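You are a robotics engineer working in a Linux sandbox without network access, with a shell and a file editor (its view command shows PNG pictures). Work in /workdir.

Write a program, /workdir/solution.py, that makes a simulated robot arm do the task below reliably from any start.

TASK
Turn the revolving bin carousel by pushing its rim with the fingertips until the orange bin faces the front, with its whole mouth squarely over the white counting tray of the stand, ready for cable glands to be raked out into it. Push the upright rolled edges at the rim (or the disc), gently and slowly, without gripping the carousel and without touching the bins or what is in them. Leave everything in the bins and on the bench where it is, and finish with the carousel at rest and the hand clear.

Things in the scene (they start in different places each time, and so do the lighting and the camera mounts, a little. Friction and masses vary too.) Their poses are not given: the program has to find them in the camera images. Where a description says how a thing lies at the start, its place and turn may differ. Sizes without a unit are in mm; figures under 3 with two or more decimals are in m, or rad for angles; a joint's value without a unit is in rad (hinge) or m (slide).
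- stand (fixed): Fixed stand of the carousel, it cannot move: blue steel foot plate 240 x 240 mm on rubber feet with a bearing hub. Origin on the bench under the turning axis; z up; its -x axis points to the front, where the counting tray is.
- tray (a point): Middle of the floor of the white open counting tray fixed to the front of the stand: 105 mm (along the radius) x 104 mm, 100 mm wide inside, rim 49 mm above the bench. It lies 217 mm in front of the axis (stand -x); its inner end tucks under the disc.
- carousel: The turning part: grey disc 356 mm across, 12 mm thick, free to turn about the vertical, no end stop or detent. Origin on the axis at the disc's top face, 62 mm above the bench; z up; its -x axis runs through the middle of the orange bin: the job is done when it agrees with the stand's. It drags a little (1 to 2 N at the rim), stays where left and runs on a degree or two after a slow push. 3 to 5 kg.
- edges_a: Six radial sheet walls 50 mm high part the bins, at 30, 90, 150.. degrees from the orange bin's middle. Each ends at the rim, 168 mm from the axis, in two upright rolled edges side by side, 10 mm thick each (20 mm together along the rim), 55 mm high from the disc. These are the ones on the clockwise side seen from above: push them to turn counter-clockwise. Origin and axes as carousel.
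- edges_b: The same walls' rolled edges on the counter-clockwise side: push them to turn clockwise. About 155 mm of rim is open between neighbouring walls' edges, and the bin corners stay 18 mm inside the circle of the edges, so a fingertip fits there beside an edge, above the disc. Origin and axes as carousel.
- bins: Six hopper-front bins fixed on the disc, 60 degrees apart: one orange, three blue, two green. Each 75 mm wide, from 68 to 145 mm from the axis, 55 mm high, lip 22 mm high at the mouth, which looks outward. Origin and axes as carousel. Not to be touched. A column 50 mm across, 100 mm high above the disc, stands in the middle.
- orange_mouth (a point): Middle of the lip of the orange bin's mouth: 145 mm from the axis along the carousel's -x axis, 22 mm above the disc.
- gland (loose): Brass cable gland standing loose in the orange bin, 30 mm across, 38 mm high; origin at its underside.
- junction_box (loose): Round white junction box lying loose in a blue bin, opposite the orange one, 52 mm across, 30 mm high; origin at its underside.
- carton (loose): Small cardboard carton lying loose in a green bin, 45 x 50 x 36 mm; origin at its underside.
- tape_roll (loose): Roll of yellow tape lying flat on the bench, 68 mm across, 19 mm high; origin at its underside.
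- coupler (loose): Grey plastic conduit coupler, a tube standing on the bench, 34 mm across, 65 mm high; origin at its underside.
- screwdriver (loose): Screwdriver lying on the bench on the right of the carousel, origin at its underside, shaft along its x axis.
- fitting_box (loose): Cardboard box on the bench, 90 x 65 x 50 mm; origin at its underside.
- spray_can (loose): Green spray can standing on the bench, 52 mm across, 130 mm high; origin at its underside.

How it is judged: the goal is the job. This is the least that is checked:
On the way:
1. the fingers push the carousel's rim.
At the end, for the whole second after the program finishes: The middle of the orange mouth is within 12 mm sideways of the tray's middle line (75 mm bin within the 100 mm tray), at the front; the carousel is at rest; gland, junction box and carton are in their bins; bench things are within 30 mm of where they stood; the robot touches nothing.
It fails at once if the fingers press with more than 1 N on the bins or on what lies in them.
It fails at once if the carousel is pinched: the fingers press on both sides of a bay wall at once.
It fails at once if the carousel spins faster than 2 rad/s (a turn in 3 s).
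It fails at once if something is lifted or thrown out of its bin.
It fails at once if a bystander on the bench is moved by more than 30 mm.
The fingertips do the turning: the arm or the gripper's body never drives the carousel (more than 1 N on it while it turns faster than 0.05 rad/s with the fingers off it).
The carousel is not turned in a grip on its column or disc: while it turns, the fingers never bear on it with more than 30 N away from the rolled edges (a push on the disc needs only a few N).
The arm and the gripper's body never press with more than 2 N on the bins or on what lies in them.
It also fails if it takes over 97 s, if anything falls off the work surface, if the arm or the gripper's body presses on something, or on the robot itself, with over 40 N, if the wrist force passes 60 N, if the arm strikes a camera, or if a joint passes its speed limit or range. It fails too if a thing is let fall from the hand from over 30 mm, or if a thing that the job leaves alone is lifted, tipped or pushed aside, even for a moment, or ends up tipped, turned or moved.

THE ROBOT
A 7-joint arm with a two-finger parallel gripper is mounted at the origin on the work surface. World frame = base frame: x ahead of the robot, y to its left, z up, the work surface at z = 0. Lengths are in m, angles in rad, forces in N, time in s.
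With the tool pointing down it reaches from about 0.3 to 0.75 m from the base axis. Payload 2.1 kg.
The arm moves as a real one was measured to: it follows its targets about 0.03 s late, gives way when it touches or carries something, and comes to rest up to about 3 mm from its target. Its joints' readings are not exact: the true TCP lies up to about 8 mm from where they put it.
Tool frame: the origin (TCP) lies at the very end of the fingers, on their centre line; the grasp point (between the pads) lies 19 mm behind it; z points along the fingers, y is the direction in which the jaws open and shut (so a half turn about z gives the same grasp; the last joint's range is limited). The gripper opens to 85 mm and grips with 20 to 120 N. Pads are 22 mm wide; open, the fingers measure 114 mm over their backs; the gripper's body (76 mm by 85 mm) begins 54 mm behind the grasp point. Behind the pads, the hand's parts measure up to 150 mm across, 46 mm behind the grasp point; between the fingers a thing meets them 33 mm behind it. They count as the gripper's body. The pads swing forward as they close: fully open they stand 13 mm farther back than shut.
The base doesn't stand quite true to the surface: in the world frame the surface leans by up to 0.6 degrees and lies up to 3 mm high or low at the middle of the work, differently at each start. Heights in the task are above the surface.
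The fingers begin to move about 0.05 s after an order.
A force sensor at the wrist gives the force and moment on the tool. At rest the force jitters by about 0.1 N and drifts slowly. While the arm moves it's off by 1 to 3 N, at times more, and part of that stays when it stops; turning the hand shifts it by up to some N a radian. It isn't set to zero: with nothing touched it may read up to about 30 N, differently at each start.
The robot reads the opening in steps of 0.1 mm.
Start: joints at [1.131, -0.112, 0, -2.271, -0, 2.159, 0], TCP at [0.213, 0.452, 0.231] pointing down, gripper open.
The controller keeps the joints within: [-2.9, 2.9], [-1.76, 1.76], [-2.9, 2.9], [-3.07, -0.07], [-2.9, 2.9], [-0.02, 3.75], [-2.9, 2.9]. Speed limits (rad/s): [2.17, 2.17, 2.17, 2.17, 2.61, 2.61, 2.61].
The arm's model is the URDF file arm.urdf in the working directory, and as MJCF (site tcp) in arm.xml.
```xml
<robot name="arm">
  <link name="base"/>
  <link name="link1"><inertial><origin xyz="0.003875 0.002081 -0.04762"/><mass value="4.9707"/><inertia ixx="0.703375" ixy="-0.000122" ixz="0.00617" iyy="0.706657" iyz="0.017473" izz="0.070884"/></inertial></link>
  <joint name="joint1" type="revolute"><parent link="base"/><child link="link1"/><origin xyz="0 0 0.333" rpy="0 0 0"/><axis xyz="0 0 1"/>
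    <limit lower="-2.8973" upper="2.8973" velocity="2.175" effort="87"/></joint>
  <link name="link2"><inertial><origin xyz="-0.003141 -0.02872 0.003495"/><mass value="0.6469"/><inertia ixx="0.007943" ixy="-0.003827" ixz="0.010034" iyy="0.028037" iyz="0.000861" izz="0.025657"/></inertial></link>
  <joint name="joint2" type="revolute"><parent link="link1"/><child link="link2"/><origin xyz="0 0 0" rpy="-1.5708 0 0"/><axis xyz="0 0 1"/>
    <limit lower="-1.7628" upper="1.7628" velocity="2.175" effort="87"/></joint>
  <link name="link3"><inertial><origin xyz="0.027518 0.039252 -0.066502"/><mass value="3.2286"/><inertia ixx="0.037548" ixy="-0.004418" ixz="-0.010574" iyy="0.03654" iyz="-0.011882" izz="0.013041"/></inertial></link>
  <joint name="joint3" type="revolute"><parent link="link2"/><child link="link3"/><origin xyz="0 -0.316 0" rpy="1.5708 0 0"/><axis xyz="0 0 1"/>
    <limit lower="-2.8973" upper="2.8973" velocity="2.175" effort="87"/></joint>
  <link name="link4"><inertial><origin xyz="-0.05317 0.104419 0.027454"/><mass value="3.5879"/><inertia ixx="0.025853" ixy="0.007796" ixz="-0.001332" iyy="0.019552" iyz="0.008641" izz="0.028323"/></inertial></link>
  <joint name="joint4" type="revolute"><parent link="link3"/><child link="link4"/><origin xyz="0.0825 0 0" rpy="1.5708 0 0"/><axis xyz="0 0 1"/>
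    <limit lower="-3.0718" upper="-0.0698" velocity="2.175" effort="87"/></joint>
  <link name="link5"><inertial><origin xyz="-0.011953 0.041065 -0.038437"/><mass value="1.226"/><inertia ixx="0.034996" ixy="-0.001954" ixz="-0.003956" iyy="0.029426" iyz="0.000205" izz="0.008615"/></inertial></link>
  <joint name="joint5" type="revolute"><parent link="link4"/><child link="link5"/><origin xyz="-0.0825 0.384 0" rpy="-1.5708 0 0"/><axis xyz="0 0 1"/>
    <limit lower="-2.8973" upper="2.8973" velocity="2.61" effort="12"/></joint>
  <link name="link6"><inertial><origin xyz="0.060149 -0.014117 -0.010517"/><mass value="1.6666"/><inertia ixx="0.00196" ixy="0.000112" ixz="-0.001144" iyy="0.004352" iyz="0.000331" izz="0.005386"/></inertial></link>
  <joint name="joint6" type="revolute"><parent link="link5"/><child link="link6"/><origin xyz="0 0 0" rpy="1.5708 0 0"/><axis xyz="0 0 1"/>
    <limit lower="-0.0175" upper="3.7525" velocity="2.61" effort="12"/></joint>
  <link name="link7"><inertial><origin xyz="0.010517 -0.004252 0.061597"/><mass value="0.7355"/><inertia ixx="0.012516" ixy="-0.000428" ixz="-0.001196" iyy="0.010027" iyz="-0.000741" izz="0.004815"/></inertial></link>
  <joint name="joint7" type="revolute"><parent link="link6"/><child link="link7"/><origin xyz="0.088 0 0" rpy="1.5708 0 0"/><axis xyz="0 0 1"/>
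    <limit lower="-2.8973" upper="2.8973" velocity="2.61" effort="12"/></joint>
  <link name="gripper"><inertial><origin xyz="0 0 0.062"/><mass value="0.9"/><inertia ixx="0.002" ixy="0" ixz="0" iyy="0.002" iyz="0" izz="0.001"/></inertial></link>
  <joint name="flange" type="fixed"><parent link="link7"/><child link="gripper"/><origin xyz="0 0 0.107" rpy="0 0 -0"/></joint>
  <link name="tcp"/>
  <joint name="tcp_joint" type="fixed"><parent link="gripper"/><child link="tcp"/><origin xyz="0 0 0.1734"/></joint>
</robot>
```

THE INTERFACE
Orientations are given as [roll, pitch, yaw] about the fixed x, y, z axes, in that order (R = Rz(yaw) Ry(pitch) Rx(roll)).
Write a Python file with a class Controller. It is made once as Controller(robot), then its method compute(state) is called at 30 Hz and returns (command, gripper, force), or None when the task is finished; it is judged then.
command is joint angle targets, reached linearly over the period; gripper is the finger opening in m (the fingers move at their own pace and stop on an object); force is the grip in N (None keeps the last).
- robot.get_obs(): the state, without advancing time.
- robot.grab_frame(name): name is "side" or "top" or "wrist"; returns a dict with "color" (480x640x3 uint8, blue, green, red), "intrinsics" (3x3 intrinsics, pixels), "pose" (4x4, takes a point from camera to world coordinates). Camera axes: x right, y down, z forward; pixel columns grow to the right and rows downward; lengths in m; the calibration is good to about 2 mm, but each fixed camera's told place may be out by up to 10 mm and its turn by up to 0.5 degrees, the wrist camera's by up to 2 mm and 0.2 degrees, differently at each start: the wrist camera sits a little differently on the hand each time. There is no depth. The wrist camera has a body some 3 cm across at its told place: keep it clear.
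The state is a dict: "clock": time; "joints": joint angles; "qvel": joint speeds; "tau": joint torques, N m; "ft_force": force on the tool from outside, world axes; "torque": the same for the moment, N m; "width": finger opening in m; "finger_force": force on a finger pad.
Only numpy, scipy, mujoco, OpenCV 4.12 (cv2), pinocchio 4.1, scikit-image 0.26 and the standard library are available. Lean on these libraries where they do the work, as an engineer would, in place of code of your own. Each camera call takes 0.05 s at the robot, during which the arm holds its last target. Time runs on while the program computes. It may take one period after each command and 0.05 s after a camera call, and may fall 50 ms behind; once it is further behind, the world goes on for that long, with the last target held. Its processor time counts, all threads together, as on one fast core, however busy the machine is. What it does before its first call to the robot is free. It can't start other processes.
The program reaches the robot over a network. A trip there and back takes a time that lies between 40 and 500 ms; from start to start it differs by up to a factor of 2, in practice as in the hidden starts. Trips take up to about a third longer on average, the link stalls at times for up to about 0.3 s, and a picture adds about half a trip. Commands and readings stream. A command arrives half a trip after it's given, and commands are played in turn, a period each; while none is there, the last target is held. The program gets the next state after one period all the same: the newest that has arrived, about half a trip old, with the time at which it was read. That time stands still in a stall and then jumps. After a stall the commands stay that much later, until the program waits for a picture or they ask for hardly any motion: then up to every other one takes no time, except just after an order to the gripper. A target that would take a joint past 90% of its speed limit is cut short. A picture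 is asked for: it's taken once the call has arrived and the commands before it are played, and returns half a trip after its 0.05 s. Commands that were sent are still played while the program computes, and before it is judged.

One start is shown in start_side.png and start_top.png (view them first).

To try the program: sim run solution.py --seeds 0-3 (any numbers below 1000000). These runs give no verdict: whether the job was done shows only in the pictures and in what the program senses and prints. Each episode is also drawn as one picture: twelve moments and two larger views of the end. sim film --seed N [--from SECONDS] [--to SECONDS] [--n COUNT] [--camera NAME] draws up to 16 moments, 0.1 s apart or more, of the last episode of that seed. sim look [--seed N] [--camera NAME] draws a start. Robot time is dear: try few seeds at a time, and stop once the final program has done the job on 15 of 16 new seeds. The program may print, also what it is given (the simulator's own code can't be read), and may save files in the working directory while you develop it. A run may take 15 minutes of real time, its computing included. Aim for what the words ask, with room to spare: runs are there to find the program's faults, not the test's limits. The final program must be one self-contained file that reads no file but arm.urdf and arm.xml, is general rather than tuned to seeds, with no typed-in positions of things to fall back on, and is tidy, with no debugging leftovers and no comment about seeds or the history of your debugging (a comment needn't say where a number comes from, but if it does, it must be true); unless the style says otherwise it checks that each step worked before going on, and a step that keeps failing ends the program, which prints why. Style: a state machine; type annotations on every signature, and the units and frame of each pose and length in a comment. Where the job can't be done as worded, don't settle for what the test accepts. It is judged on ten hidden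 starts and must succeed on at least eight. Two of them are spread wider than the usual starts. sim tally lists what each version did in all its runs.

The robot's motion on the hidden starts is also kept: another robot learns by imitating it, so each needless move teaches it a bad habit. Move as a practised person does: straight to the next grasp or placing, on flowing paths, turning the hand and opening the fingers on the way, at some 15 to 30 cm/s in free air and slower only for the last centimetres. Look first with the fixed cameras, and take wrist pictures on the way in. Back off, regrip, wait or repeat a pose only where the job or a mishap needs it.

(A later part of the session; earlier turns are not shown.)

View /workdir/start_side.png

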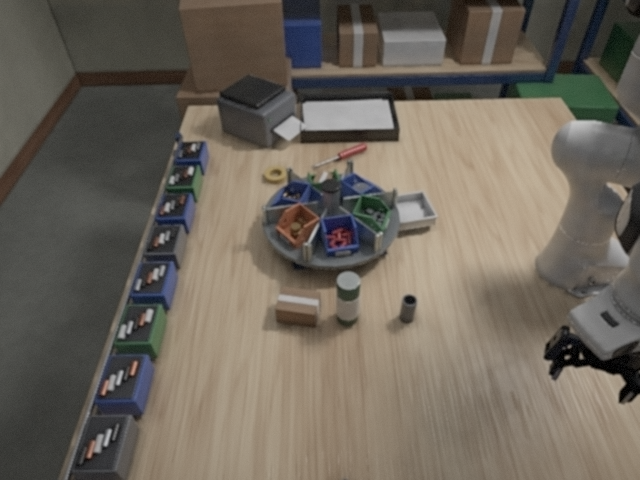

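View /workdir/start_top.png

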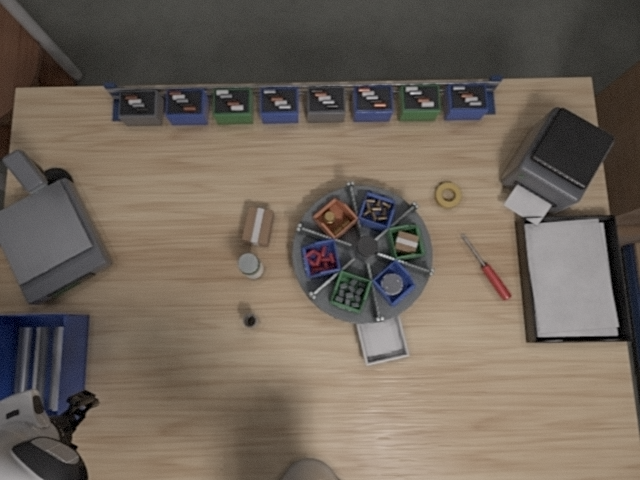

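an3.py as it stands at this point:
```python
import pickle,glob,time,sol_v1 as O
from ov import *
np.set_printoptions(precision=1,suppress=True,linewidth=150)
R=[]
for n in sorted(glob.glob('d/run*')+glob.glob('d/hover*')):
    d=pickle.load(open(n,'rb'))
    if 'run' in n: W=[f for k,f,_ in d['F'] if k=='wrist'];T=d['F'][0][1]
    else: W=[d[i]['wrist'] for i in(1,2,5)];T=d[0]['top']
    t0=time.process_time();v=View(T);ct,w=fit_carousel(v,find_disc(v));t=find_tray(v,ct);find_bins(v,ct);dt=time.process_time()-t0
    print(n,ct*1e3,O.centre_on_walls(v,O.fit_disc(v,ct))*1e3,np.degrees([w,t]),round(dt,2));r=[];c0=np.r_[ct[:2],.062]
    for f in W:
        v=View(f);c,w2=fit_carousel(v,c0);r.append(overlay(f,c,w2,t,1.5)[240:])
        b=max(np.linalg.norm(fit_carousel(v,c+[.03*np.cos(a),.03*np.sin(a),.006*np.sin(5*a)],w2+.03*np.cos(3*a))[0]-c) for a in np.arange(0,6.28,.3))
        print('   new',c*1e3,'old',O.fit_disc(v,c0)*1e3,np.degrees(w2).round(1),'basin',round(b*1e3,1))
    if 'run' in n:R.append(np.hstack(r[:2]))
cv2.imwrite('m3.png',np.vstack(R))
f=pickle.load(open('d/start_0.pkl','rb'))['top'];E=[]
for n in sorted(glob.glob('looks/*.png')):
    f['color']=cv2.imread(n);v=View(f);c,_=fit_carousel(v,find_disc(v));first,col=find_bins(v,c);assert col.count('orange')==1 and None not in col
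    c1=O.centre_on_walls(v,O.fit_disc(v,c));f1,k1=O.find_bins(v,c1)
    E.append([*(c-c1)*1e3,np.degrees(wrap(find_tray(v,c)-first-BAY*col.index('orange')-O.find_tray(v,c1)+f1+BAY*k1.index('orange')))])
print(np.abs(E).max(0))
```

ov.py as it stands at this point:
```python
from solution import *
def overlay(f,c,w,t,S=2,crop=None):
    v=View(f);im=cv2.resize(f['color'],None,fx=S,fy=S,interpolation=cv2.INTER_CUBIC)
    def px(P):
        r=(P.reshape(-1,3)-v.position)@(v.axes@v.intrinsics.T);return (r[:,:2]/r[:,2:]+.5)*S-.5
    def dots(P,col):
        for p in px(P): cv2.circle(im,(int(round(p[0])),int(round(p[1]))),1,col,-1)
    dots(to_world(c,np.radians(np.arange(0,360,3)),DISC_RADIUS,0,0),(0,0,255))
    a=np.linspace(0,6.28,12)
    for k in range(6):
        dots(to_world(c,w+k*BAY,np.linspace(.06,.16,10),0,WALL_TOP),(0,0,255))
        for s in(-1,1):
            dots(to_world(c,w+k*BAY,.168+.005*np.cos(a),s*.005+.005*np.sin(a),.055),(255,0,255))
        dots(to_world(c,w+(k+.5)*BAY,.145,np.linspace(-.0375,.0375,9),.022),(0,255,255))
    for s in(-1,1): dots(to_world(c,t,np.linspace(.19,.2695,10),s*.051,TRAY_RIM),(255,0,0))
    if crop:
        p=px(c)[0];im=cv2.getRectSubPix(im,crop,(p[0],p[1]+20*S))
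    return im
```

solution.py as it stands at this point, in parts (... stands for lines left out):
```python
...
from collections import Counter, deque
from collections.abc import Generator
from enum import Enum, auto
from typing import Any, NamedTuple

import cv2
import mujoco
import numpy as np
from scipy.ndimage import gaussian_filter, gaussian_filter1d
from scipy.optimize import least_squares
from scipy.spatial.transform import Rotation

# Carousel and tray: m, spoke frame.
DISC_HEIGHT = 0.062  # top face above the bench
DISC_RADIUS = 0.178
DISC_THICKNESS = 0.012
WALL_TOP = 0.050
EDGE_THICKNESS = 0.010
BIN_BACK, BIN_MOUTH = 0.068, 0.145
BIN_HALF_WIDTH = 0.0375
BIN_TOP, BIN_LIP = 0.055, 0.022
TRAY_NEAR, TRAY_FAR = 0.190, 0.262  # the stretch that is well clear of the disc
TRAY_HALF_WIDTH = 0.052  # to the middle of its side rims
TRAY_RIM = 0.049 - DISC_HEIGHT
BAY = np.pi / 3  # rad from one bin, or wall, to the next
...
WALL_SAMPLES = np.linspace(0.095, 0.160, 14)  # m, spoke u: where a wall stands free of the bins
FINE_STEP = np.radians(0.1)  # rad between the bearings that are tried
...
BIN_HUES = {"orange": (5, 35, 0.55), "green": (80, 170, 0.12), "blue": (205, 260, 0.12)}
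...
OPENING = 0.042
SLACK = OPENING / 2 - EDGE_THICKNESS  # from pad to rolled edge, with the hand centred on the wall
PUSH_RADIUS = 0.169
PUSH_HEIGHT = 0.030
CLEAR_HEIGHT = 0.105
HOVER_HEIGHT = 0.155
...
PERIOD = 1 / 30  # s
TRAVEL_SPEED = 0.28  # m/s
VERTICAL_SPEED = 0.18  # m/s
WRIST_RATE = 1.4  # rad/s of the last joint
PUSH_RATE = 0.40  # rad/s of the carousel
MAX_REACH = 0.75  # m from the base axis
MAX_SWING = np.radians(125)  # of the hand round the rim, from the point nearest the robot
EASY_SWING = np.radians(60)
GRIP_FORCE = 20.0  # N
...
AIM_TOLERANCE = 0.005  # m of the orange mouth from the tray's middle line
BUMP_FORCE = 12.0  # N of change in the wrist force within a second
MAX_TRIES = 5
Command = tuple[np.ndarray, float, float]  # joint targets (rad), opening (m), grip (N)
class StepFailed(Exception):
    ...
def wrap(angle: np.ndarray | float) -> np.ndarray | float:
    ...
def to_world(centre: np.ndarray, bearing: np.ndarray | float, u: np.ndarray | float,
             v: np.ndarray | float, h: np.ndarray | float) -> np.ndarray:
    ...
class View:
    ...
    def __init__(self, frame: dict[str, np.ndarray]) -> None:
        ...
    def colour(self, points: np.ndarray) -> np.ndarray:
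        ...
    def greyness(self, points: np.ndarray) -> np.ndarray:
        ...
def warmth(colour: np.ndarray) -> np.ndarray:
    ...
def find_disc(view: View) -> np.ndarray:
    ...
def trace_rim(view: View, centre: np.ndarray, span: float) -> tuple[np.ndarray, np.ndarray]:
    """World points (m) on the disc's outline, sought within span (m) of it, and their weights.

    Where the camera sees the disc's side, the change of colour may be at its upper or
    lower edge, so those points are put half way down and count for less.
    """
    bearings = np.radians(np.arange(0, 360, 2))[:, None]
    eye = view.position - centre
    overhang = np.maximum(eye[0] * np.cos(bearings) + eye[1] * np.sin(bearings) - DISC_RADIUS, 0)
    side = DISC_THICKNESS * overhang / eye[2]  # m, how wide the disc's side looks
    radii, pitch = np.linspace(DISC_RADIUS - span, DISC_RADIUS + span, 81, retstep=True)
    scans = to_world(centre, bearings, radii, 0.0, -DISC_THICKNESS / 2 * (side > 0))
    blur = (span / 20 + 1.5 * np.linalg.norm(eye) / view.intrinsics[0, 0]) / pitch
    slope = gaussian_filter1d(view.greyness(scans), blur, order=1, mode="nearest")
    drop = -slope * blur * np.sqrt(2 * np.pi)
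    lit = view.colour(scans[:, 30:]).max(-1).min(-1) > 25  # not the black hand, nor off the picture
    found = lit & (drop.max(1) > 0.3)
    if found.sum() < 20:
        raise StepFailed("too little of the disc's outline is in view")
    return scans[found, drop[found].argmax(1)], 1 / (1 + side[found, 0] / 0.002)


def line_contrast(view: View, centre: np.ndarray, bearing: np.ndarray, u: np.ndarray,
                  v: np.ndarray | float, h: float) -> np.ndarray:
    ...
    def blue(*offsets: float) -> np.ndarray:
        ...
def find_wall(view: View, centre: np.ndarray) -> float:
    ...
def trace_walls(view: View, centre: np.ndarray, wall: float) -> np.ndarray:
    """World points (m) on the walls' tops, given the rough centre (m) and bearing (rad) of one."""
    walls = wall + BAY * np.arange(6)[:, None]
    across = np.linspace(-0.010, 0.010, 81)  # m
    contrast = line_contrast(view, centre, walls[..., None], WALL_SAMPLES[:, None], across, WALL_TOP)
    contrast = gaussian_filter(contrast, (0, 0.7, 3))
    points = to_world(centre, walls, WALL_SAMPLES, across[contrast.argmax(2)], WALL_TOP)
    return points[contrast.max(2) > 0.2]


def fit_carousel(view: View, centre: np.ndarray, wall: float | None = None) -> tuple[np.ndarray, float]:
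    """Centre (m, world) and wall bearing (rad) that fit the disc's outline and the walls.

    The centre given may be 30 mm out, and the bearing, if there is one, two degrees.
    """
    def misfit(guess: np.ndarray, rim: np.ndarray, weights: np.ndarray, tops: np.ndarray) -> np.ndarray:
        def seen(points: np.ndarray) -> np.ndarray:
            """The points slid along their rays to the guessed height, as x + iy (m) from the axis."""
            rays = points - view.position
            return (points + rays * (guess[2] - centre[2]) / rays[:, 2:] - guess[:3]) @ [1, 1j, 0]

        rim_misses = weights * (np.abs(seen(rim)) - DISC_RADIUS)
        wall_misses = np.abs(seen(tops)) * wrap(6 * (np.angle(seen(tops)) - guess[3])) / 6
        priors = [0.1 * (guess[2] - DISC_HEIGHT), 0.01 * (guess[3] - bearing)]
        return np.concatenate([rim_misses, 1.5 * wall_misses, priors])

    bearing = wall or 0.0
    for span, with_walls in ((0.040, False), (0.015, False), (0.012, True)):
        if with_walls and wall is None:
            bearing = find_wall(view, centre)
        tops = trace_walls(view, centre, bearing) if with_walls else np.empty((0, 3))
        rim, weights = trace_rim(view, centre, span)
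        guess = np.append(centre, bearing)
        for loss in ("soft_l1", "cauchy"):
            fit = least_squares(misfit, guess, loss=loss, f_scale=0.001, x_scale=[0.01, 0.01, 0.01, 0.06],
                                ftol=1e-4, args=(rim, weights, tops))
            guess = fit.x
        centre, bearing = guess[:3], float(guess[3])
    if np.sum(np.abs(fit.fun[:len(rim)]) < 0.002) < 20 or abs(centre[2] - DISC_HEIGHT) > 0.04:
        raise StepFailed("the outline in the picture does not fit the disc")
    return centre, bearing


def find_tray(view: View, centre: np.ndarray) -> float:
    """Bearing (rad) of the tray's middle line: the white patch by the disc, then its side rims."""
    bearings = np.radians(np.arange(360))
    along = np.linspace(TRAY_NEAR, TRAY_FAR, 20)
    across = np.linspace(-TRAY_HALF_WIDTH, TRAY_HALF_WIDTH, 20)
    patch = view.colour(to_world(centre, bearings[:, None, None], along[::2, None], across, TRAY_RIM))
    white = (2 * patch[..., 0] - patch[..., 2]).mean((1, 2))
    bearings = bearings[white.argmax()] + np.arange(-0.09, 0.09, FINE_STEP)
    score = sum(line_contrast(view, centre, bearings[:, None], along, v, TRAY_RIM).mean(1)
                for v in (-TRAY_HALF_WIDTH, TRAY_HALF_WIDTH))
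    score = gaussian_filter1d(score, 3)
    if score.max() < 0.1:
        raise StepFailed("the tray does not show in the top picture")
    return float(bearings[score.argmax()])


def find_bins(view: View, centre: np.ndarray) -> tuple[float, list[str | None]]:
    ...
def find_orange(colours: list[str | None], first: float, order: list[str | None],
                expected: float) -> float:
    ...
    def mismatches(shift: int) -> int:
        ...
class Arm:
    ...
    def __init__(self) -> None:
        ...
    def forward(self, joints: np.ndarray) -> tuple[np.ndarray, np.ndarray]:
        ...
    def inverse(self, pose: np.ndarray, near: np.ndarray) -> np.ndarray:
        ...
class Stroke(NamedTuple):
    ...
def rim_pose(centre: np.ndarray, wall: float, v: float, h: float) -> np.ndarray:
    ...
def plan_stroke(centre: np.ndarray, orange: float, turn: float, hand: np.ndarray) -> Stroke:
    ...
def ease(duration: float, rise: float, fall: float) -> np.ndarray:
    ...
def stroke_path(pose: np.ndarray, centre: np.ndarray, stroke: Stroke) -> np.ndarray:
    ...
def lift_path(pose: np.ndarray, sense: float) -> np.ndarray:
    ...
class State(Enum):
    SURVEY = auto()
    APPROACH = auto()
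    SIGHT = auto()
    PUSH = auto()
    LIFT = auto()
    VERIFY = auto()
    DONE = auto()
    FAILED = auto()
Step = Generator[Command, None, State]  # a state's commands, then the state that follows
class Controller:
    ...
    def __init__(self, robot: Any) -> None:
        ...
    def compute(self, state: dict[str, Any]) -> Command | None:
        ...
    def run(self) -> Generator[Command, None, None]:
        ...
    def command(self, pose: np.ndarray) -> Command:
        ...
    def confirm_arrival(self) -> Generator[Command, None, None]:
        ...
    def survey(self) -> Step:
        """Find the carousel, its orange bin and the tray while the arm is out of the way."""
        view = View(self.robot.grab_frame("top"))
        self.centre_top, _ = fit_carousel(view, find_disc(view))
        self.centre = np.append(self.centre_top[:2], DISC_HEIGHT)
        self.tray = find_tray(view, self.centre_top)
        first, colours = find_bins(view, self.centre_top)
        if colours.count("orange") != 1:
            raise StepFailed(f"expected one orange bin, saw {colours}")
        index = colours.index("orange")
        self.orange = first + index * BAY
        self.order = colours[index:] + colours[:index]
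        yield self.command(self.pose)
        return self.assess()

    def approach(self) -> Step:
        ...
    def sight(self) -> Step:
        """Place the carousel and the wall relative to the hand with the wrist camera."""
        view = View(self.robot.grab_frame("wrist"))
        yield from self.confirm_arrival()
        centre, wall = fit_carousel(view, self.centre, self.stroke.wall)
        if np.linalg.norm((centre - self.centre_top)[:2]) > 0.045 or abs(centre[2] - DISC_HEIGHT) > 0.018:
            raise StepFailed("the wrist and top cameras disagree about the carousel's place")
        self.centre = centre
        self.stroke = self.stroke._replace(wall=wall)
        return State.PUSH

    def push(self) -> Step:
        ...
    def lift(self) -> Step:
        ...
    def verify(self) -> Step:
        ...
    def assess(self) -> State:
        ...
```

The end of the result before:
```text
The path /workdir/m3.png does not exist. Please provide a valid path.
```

```bash
cd /workdir; python - <<'E'
s=open('solution.py').read()
a=s.index('def fit_carousel(');b=s.index('def find_tray(')
s=s[:a]+'''def adjust(view: View, centre: np.ndarray, wall: float, rim: np.ndarray,
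           rim_weights: np.ndarray | float, tops: np.ndarray, height_weight: float) -> tuple[np.ndarray, float]:
    """Centre (m, world) and wall bearing (rad), adjusted to traced rim and wall points (m, world).

    height_weight is how hard the centre is held to its nominal height.
    """
    def seen(points: np.ndarray, guess: np.ndarray) -> np.ndarray:
        """The points slid along their rays to suit the guessed height, as x + iy (m) from its axis."""
        rays = points - view.position
        return (points + rays * (guess[2] - centre[2]) / rays[:, 2:] - guess[:3]) @ [1, 1j, 0]

    def misfit(guess: np.ndarray) -> np.ndarray:
        spokes = seen(tops, guess)
        rim_misses = np.abs(seen(rim, guess)) - DISC_RADIUS
        wall_misses = np.abs(spokes) * wrap(6 * (np.angle(spokes) - guess[3])) / 6
        priors = [height_weight * (guess[2] - DISC_HEIGHT), 0.01 * (guess[3] - wall)]
        return np.concatenate([rim_weights * rim_misses, 1.5 * wall_misses, priors])

    best = np.append(centre, wall)
    for loss in ("soft_l1", "cauchy"):
        best = least_squares(misfit, best, loss=loss, f_scale=0.001, x_scale=[1, 1, 1, 6], ftol=1e-4).x
    if np.sum(np.abs(np.abs(seen(rim, best)) - DISC_RADIUS) < 0.003) < 20:
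        raise StepFailed("the outline in the picture does not fit the disc")
    return best[:3], float(best[3])


def fit_disc(view: View, centre: np.ndarray) -> np.ndarray:
    """Centre (m, world) from the disc's outline alone, given one that may be 30 mm out."""
    for span, height_weight in ((0.040, 30.0), (0.015, 0.1)):
        rim, _ = trace_rim(view, centre, span)
        centre, _ = adjust(view, centre, 0.0, rim, 1.0, np.empty((0, 3)), height_weight)
    return centre


def fit_carousel(view: View, centre: np.ndarray, wall: float) -> tuple[np.ndarray, float]:
    """Centre (m, world) and wall bearing (rad) from outline and walls, given close ones."""
    rim, weights = trace_rim(view, centre, 0.012)
    return adjust(view, centre, wall, rim, weights, trace_walls(view, centre, wall), 0.1)


'''+s[b:]
s=s.replace("        self.centre_top, _ = fit_carousel(view, find_disc(view))","        rough = fit_disc(view, find_disc(view))\n        self.centre_top, _ = fit_carousel(view, rough, find_wall(view, rough))")
s=s.replace("fit_carousel(view, self.centre, self.stroke.wall)","fit_carousel(view, fit_disc(view, self.centre), self.stroke.wall)")
open('solution.py','w').write(s)
t=open('an3.py').read().replace("R=[]\n","""R=[]
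_f=fit_carousel
def fit_carousel(v,c,w=None):
    c=fit_disc(v,np.r_[c[:2],.062]);return _f(v,c,find_wall(v,c) if w is None else w)
""",1);open('an3.py','w').write(t)
E
python an3.py
```

```text
d/hover_219_163.pkl [571.2   5.8  57.7] [571.6   5.8  58.1] [  8.9 163. ] 0.07
   new [573.2   3.7  62. ] old [572.3   3.6  61.7] 8.7 basin 0.1
   new [572.6   3.2  62. ] old [571.7   3.   61.3] 8.7 basin 0.1
   new [572.3   4.1  60.4] old [572.    4.3  60.8] 9.1 basin 0.1
d/hover_269_183.pkl [634.1 -76.8  51. ] [634.2 -76.4  52.8] [ 58. 183.] 0.06
   new [638.6 -75.2  64.3] old [637.6 -76.   65.5] 57.6 basin 0.1
   new [637.8 -75.1  64.6] old [637.1 -76.   64.4] 57.6 basin 0.2
   new [639.2 -73.8  61.7] old [638.9 -74.4  58.1] 57.7 basin 0.2
d/hover_351_198.pkl [569.6   0.8  45.5] [570.    0.8  45. ] [ 22.5 197.7] 0.06
   new [585.3 -13.8  63.7] old [585.8 -14.2  62.9] 22.4 basin 0.2
   new [585.2 -13.9  63.1] old [585.1 -14.5  63.4] 22.7 basin 0.1
   new [582.  -14.7  64.7] old [581.8 -13.8  61. ] 22.2 basin 0.2
d/run_579_120.pkl [568.5 106.8  55.1] [568.3 106.9  55.7] [ 24.3 173.7] 0.06
   new [578.8 120.1  65.9] old [579.2 120.5  61.6] 24.3 basin 5.0
   new [576.7 117.4  66.6] old [576.7 116.8  62.3] 23.7 basin 2.3
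   new [578.  122.9  63.6] old [577.6 122.8  63.3] 24.7 basin 0.1
d/run_610_-199.pkl [ 612.6 -183.7   52.8] [ 612.4 -184.    52.8] [  4.8 174.8] 0.06
   new [ 611.2 -199.8   60.7] old [ 610.5 -199.8   61.1] 4.3 basin 0.1
   new [ 607.5 -196.    58.5] old [ 607.6 -195.5   58.3] 23.9 basin 4.2
   new [ 611.1 -199.2   60.5] old [ 610.7 -199.2   60.2] 23.5 basin 0.1
d/run_633_49.pkl [630.   54.9  51.4] [629.8  54.3  52.5] [  2.1 176.7] 0.06
   new [634.5  52.1  59.3] old [631.5  53.   65.8] 2.0 basin 0.8
   new [634.5  49.6  62.3] old [633.8  49.2  61. ] 23.3 basin 0.1
   new [634.1  49.   62.8] old [633.1  48.6  60.3] 24.9 basin 0.2
   new [634.7  51.7  61.7] old [634.1  51.7  60.6] 25.3 basin 0.1
d/run_684_80.pkl [681.4  85.   42.5] [681.4  85.1  44.9] [ 15.1 197.6] 0.06
   new [685.2  80.5  61.4] old [684.8  80.   59.6] 14.4 basin 0.2
   new [679.9  84.3  59. ] old [679.9  84.8  56.6] 46.7 basin 0.2
   new [685.7  80.5  60.3] old [685.3  80.3  59.9] 46.2 basin 0.1
[2.3 3.6 4.3 1.6]
```

View /workdir/m3.png

```bash
cd /workdir; cat > an4.py <<'E'
import pickle,glob
from ov import *
R=[]
for n in ('d/run_579_120.pkl','d/run_610_-199.pkl'):
    d=pickle.load(open(n,'rb'));r=[]
    for f in [f for k,f,_ in d['F'] if k=='wrist'][:2]:
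        v=View(f);c=fit_disc(v,d['c']);w=find_wall(v,c);im=cv2.resize(f['color'],None,fx=1.5,fy=1.5)
        for P,col in((trace_rim(v,c,.012)[0],(0,0,255)),(trace_walls(v,c,w),(255,0,255))):
            q=(P-v.position)@(v.axes@v.intrinsics.T)
            for p in (q[:,:2]/q[:,2:]+.5)*1.5: cv2.circle(im,(int(p[0]),int(p[1])),2,col,-1)
        r.append(im[240:])
    R.append(np.hstack(r))
cv2.imwrite('m4.png',np.vstack(R))
E
python an4.py
```

View /workdir/m4.png

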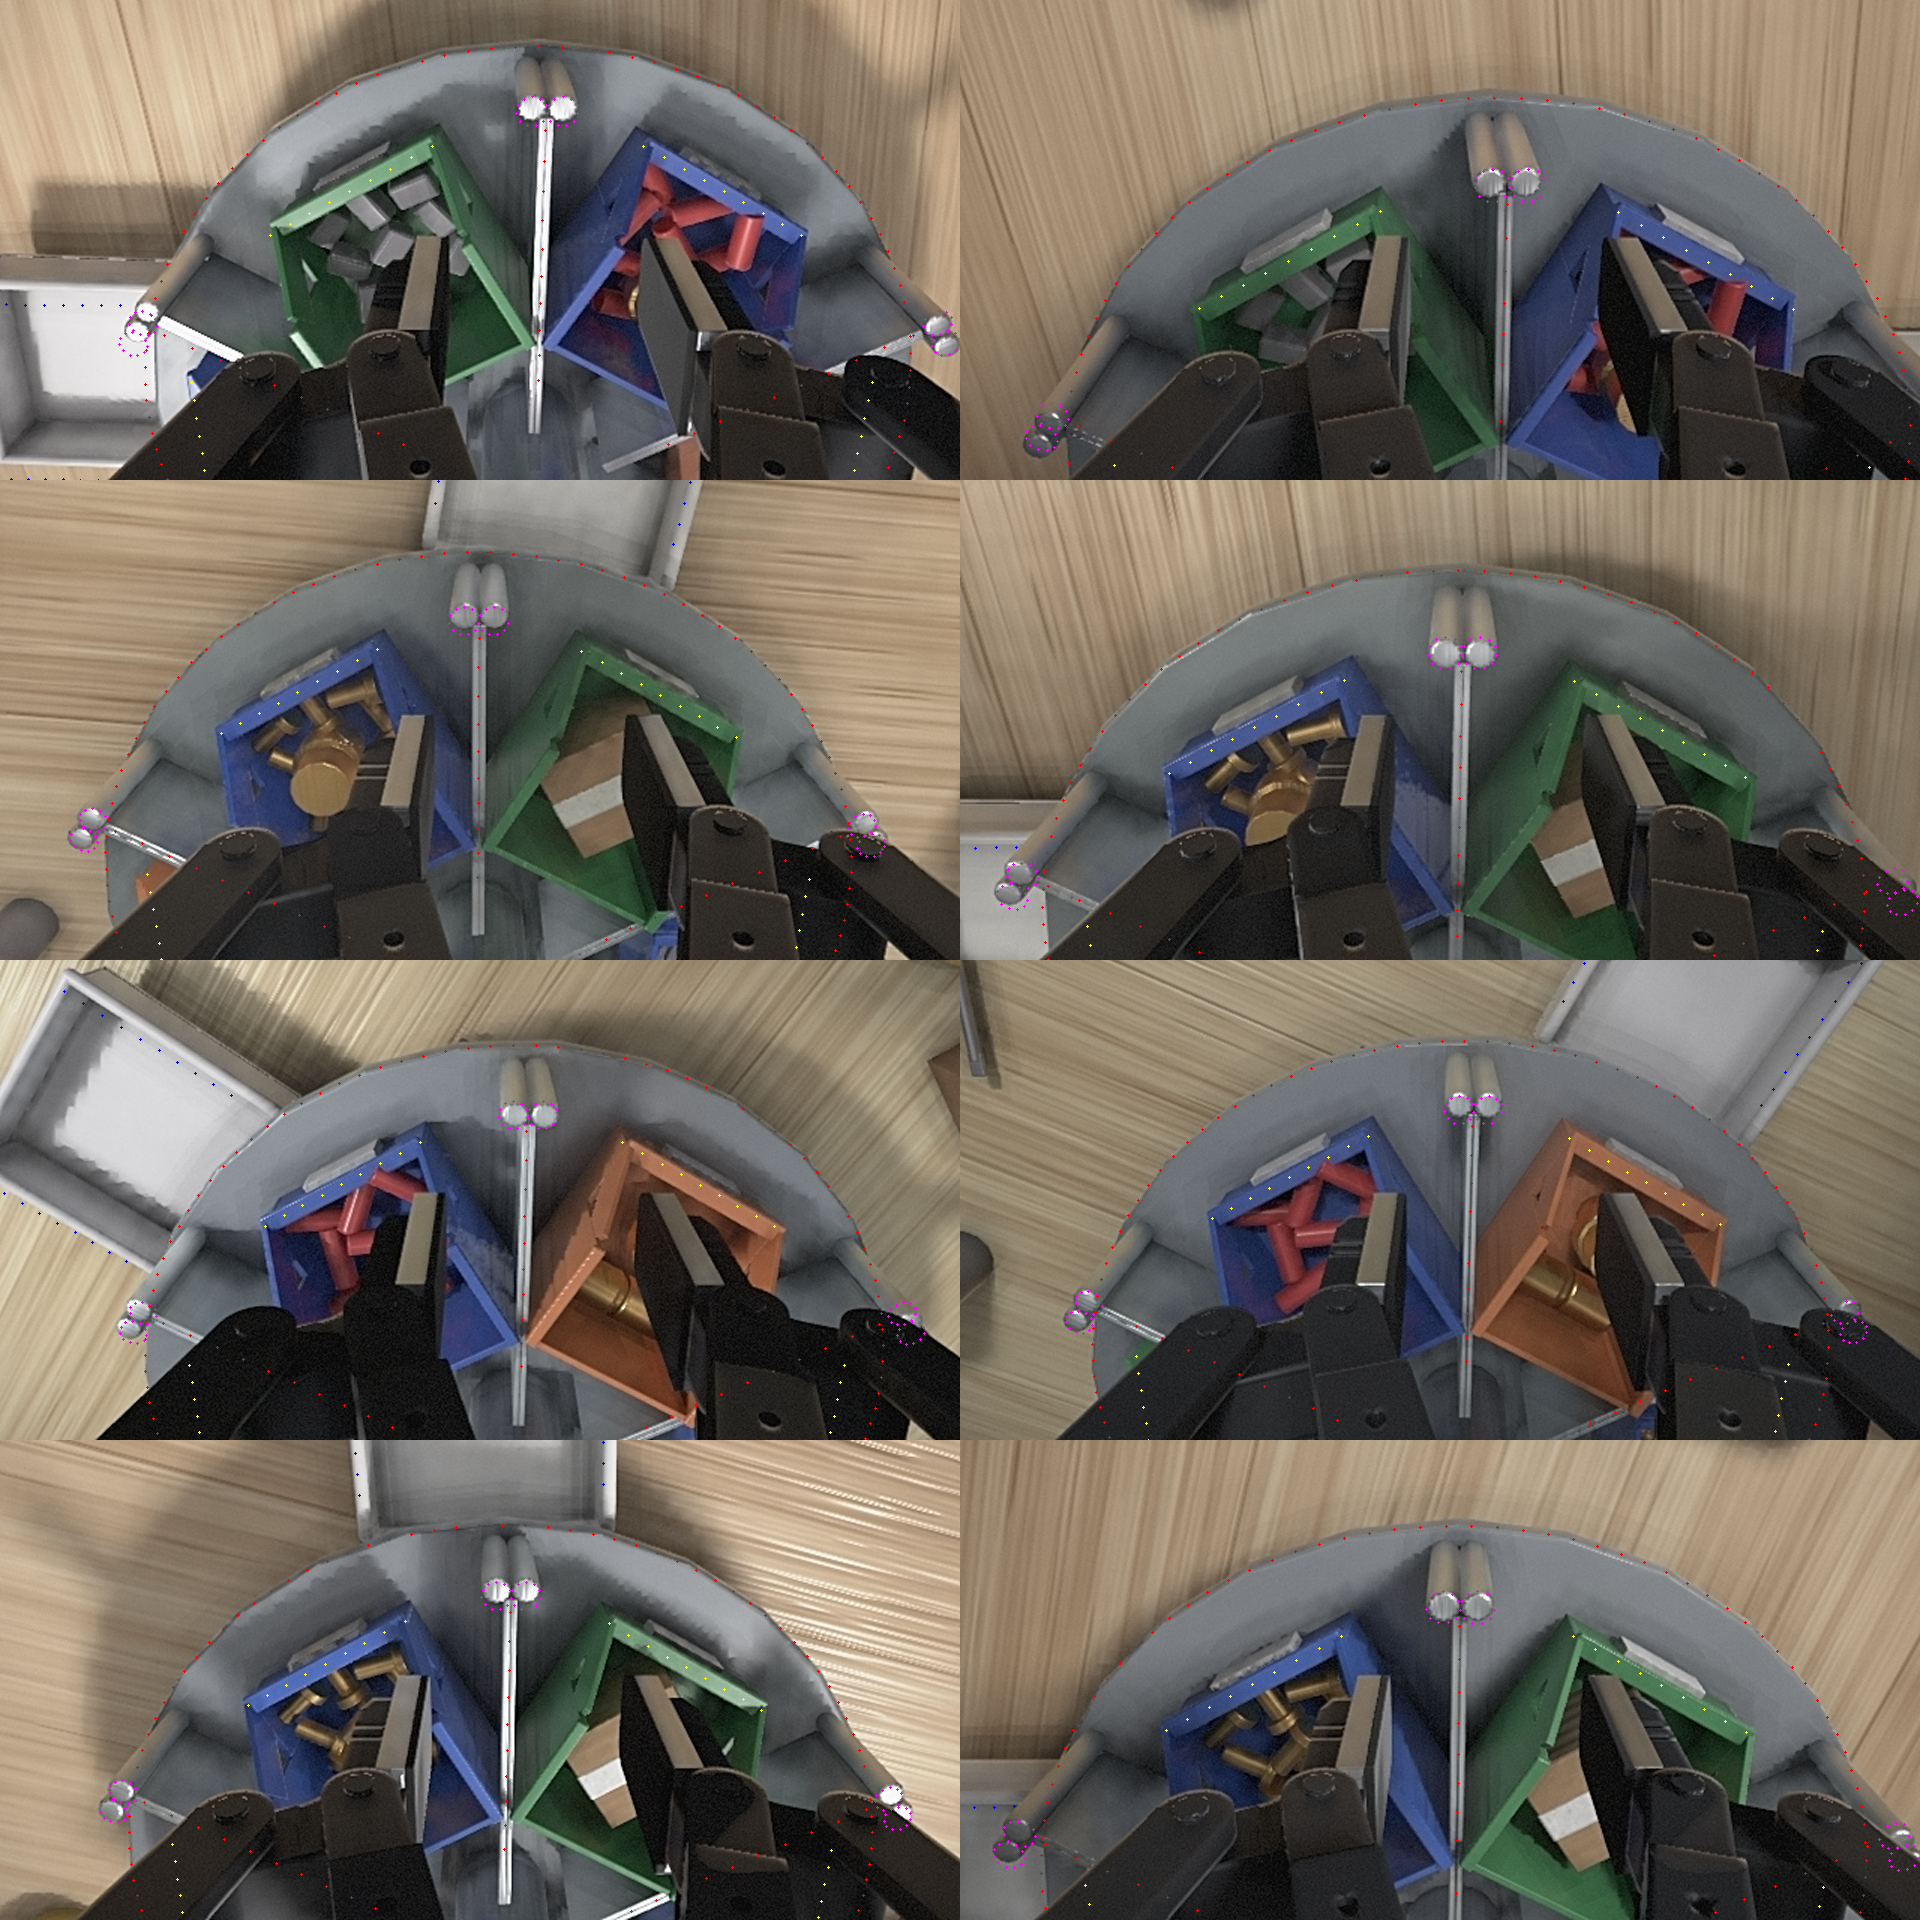

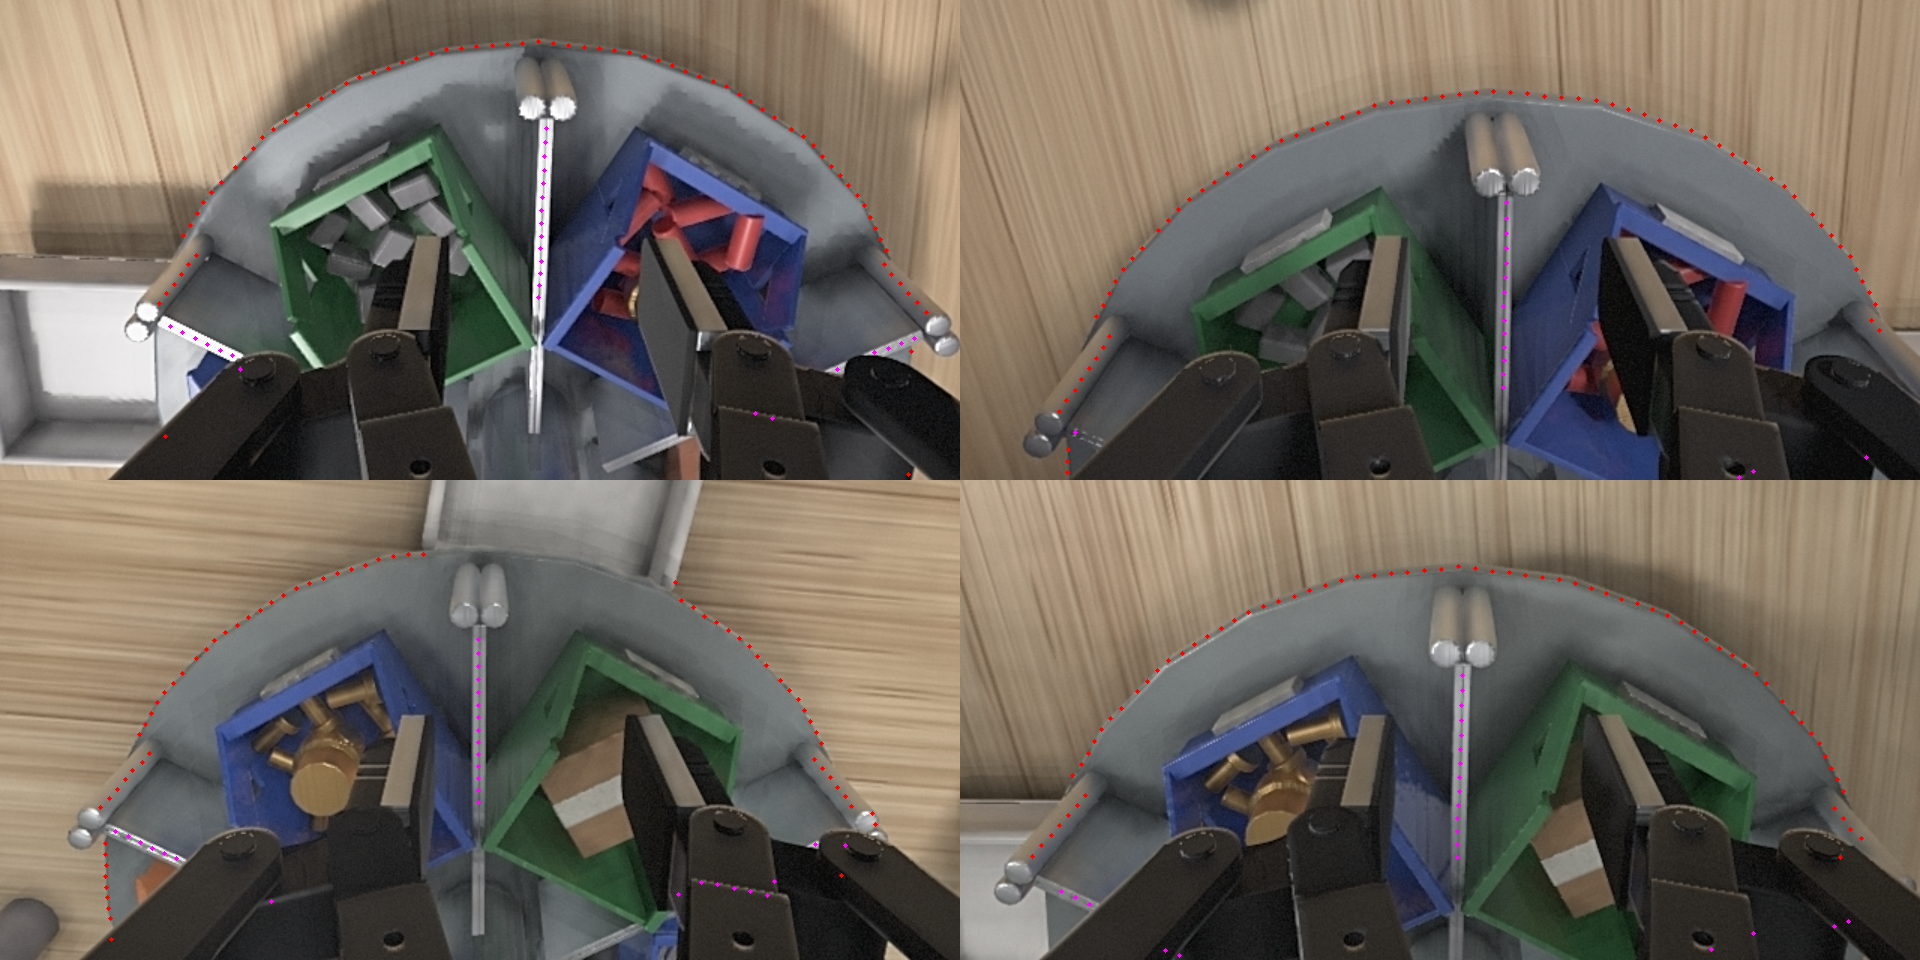

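```bash
cd /workdir; python - <<'E'
s=open('solution.py').read()
s=s.replace("""    return adjust(view, centre, wall, rim, weights, trace_walls""","""    # The rolled edges mirror the wood, so the outline is not trusted where they stand before it.
    walls = wall + BAY * np.arange(6)[:, None]
    rays = to_world(centre, walls, EDGE_RADIUS, 0.0, np.linspace(0, EDGE_TOP, 12)) - view.position
    covered = view.position + rays * (centre[2] - view.position[2]) / rays[..., 2:]
    weights *= cdist(rim[:, :2], covered.reshape(-1, 3)[:, :2]).min(1) > 1.3 * EDGE_THICKNESS
    return adjust(view, centre, wall, rim, weights, trace_walls""")
s=s.replace("EDGE_THICKNESS = 0.010\n","EDGE_RADIUS = 0.168\nEDGE_THICKNESS = 0.010\nEDGE_TOP = 0.055\n").replace("from scipy.spatial.tr","from scipy.spatial.distance import cdist\nfrom scipy.spatial.tr")
s=s.replace("    return points[contrast.max(2) > 0.2]","    bright = view.colour(points)[..., 0] > 70  # unlike the glints on the black hand\n    return points[bright & (contrast.max(2) > 0.2)]")
s=s.replace("    blur = (span / 20 + 1.5 * np.linalg.norm(eye) / view.intrinsics[0, 0]) / pitch","    pixel = np.linalg.norm(eye) / view.intrinsics[0, 0]  # m on the disc\n    blur = (span / 20 + 1.5 * pixel) / pitch")
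s=s.replace("1 / (1 + side[found, 0] / 0.002)","0.0007 / (pixel + side[found, 0] / 3)")
open('solution.py','w').write(s)
E
python an3.py
```

```text
d/hover_219_163.pkl [571.7   5.8  57.7] [571.6   5.8  58.2] [  8.8 163. ] 0.11
   new [573.3   3.8  61.9] old [572.2   3.6  61.8] 8.6 basin 0.1
   new [572.7   3.2  61.8] old [571.7   2.9  61.3] 8.8 basin 0.1
   new [572.2   4.   60.2] old [572.    4.3  60.8] 9.1 basin 0.3
d/hover_269_183.pkl [634.3 -76.5  51.8] [634.1 -76.5  52.6] [ 58.  183.1] 0.07
   new [638.6 -75.2  64.2] old [637.5 -76.   65.6] 57.6 basin 0.2
   new [637.8 -75.   64.4] old [637.  -76.   64.6] 57.7 basin 0.2
   new [639.2 -73.7  61.7] old [638.8 -74.1  59.2] 57.7 basin 0.2
d/hover_351_198.pkl [570.1   0.8  44.6] [570.1   0.8  45.1] [ 22.5 197.7] 0.07
   new [585.3 -13.8  63.7] old [585.7 -14.2  63.1] 22.4 basin 0.1
   new [585.3 -13.9  63.1] old [585.1 -14.5  63.3] 22.7 basin 0.1
   new [582.  -14.7  64.8] old [581.8 -13.8  60.9] 22.2 basin 0.1
d/run_579_120.pkl [568.3 106.9  55.6] [568.3 106.9  55.7] [ 24.3 173.7] 0.06
   new [579.1 120.   61.1] old [579.2 120.5  61.5] 24.3 basin 0.2
   new [576.6 117.3  67.2] old [576.6 116.8  62.4] 23.7 basin 2.0
   new [577.9 122.9  63.6] old [577.6 122.8  63.2] 24.6 basin 0.1
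d/run_610_-199.pkl [ 612.4 -184.    52.9] [ 612.4 -184.    52.7] [  4.8 174.7] 0.06
   new [ 611.  -199.7   60.7] old [ 610.5 -199.8   61.2] 4.4 basin 0.2
   new [ 607.4 -196.    58.4] old [ 607.6 -195.5   58.4] 23.9 basin 0.2
   new [ 611.1 -199.1   60.5] old [ 610.7 -199.2   60.1] 23.5 basin 0.1
d/run_633_49.pkl [630.1  54.4  51.5] [630.   54.3  52.5] [  2.1 176.6] 0.06
   new [634.5  52.1  59.4] old [631.4  52.9  66. ] 2.0 basin 1.0
   new [634.5  49.6  62.3] old [633.7  49.2  61.2] 23.4 basin 0.1
   new [634.1  48.9  62.9] old [633.1  48.7  60.1] 24.9 basin 0.2
   new [634.7  51.8  61.7] old [634.1  51.7  60.6] 25.3 basin 0.1
d/run_684_80.pkl [681.8  85.2  43. ] [681.5  85.1  45.1] [ 15.  197.6] 0.06
   new [685.1  80.5  61.6] old [684.8  80.1  59.8] 14.4 basin 0.3
   new [679.9  84.3  59.6] old [679.9  84.8  56.6] 46.6 basin 1.3
   new [685.8  80.5  60.5] old [685.3  80.4  60.1] 46.2 basin 0.1
[0.7 0.6 3.  0.2]
```

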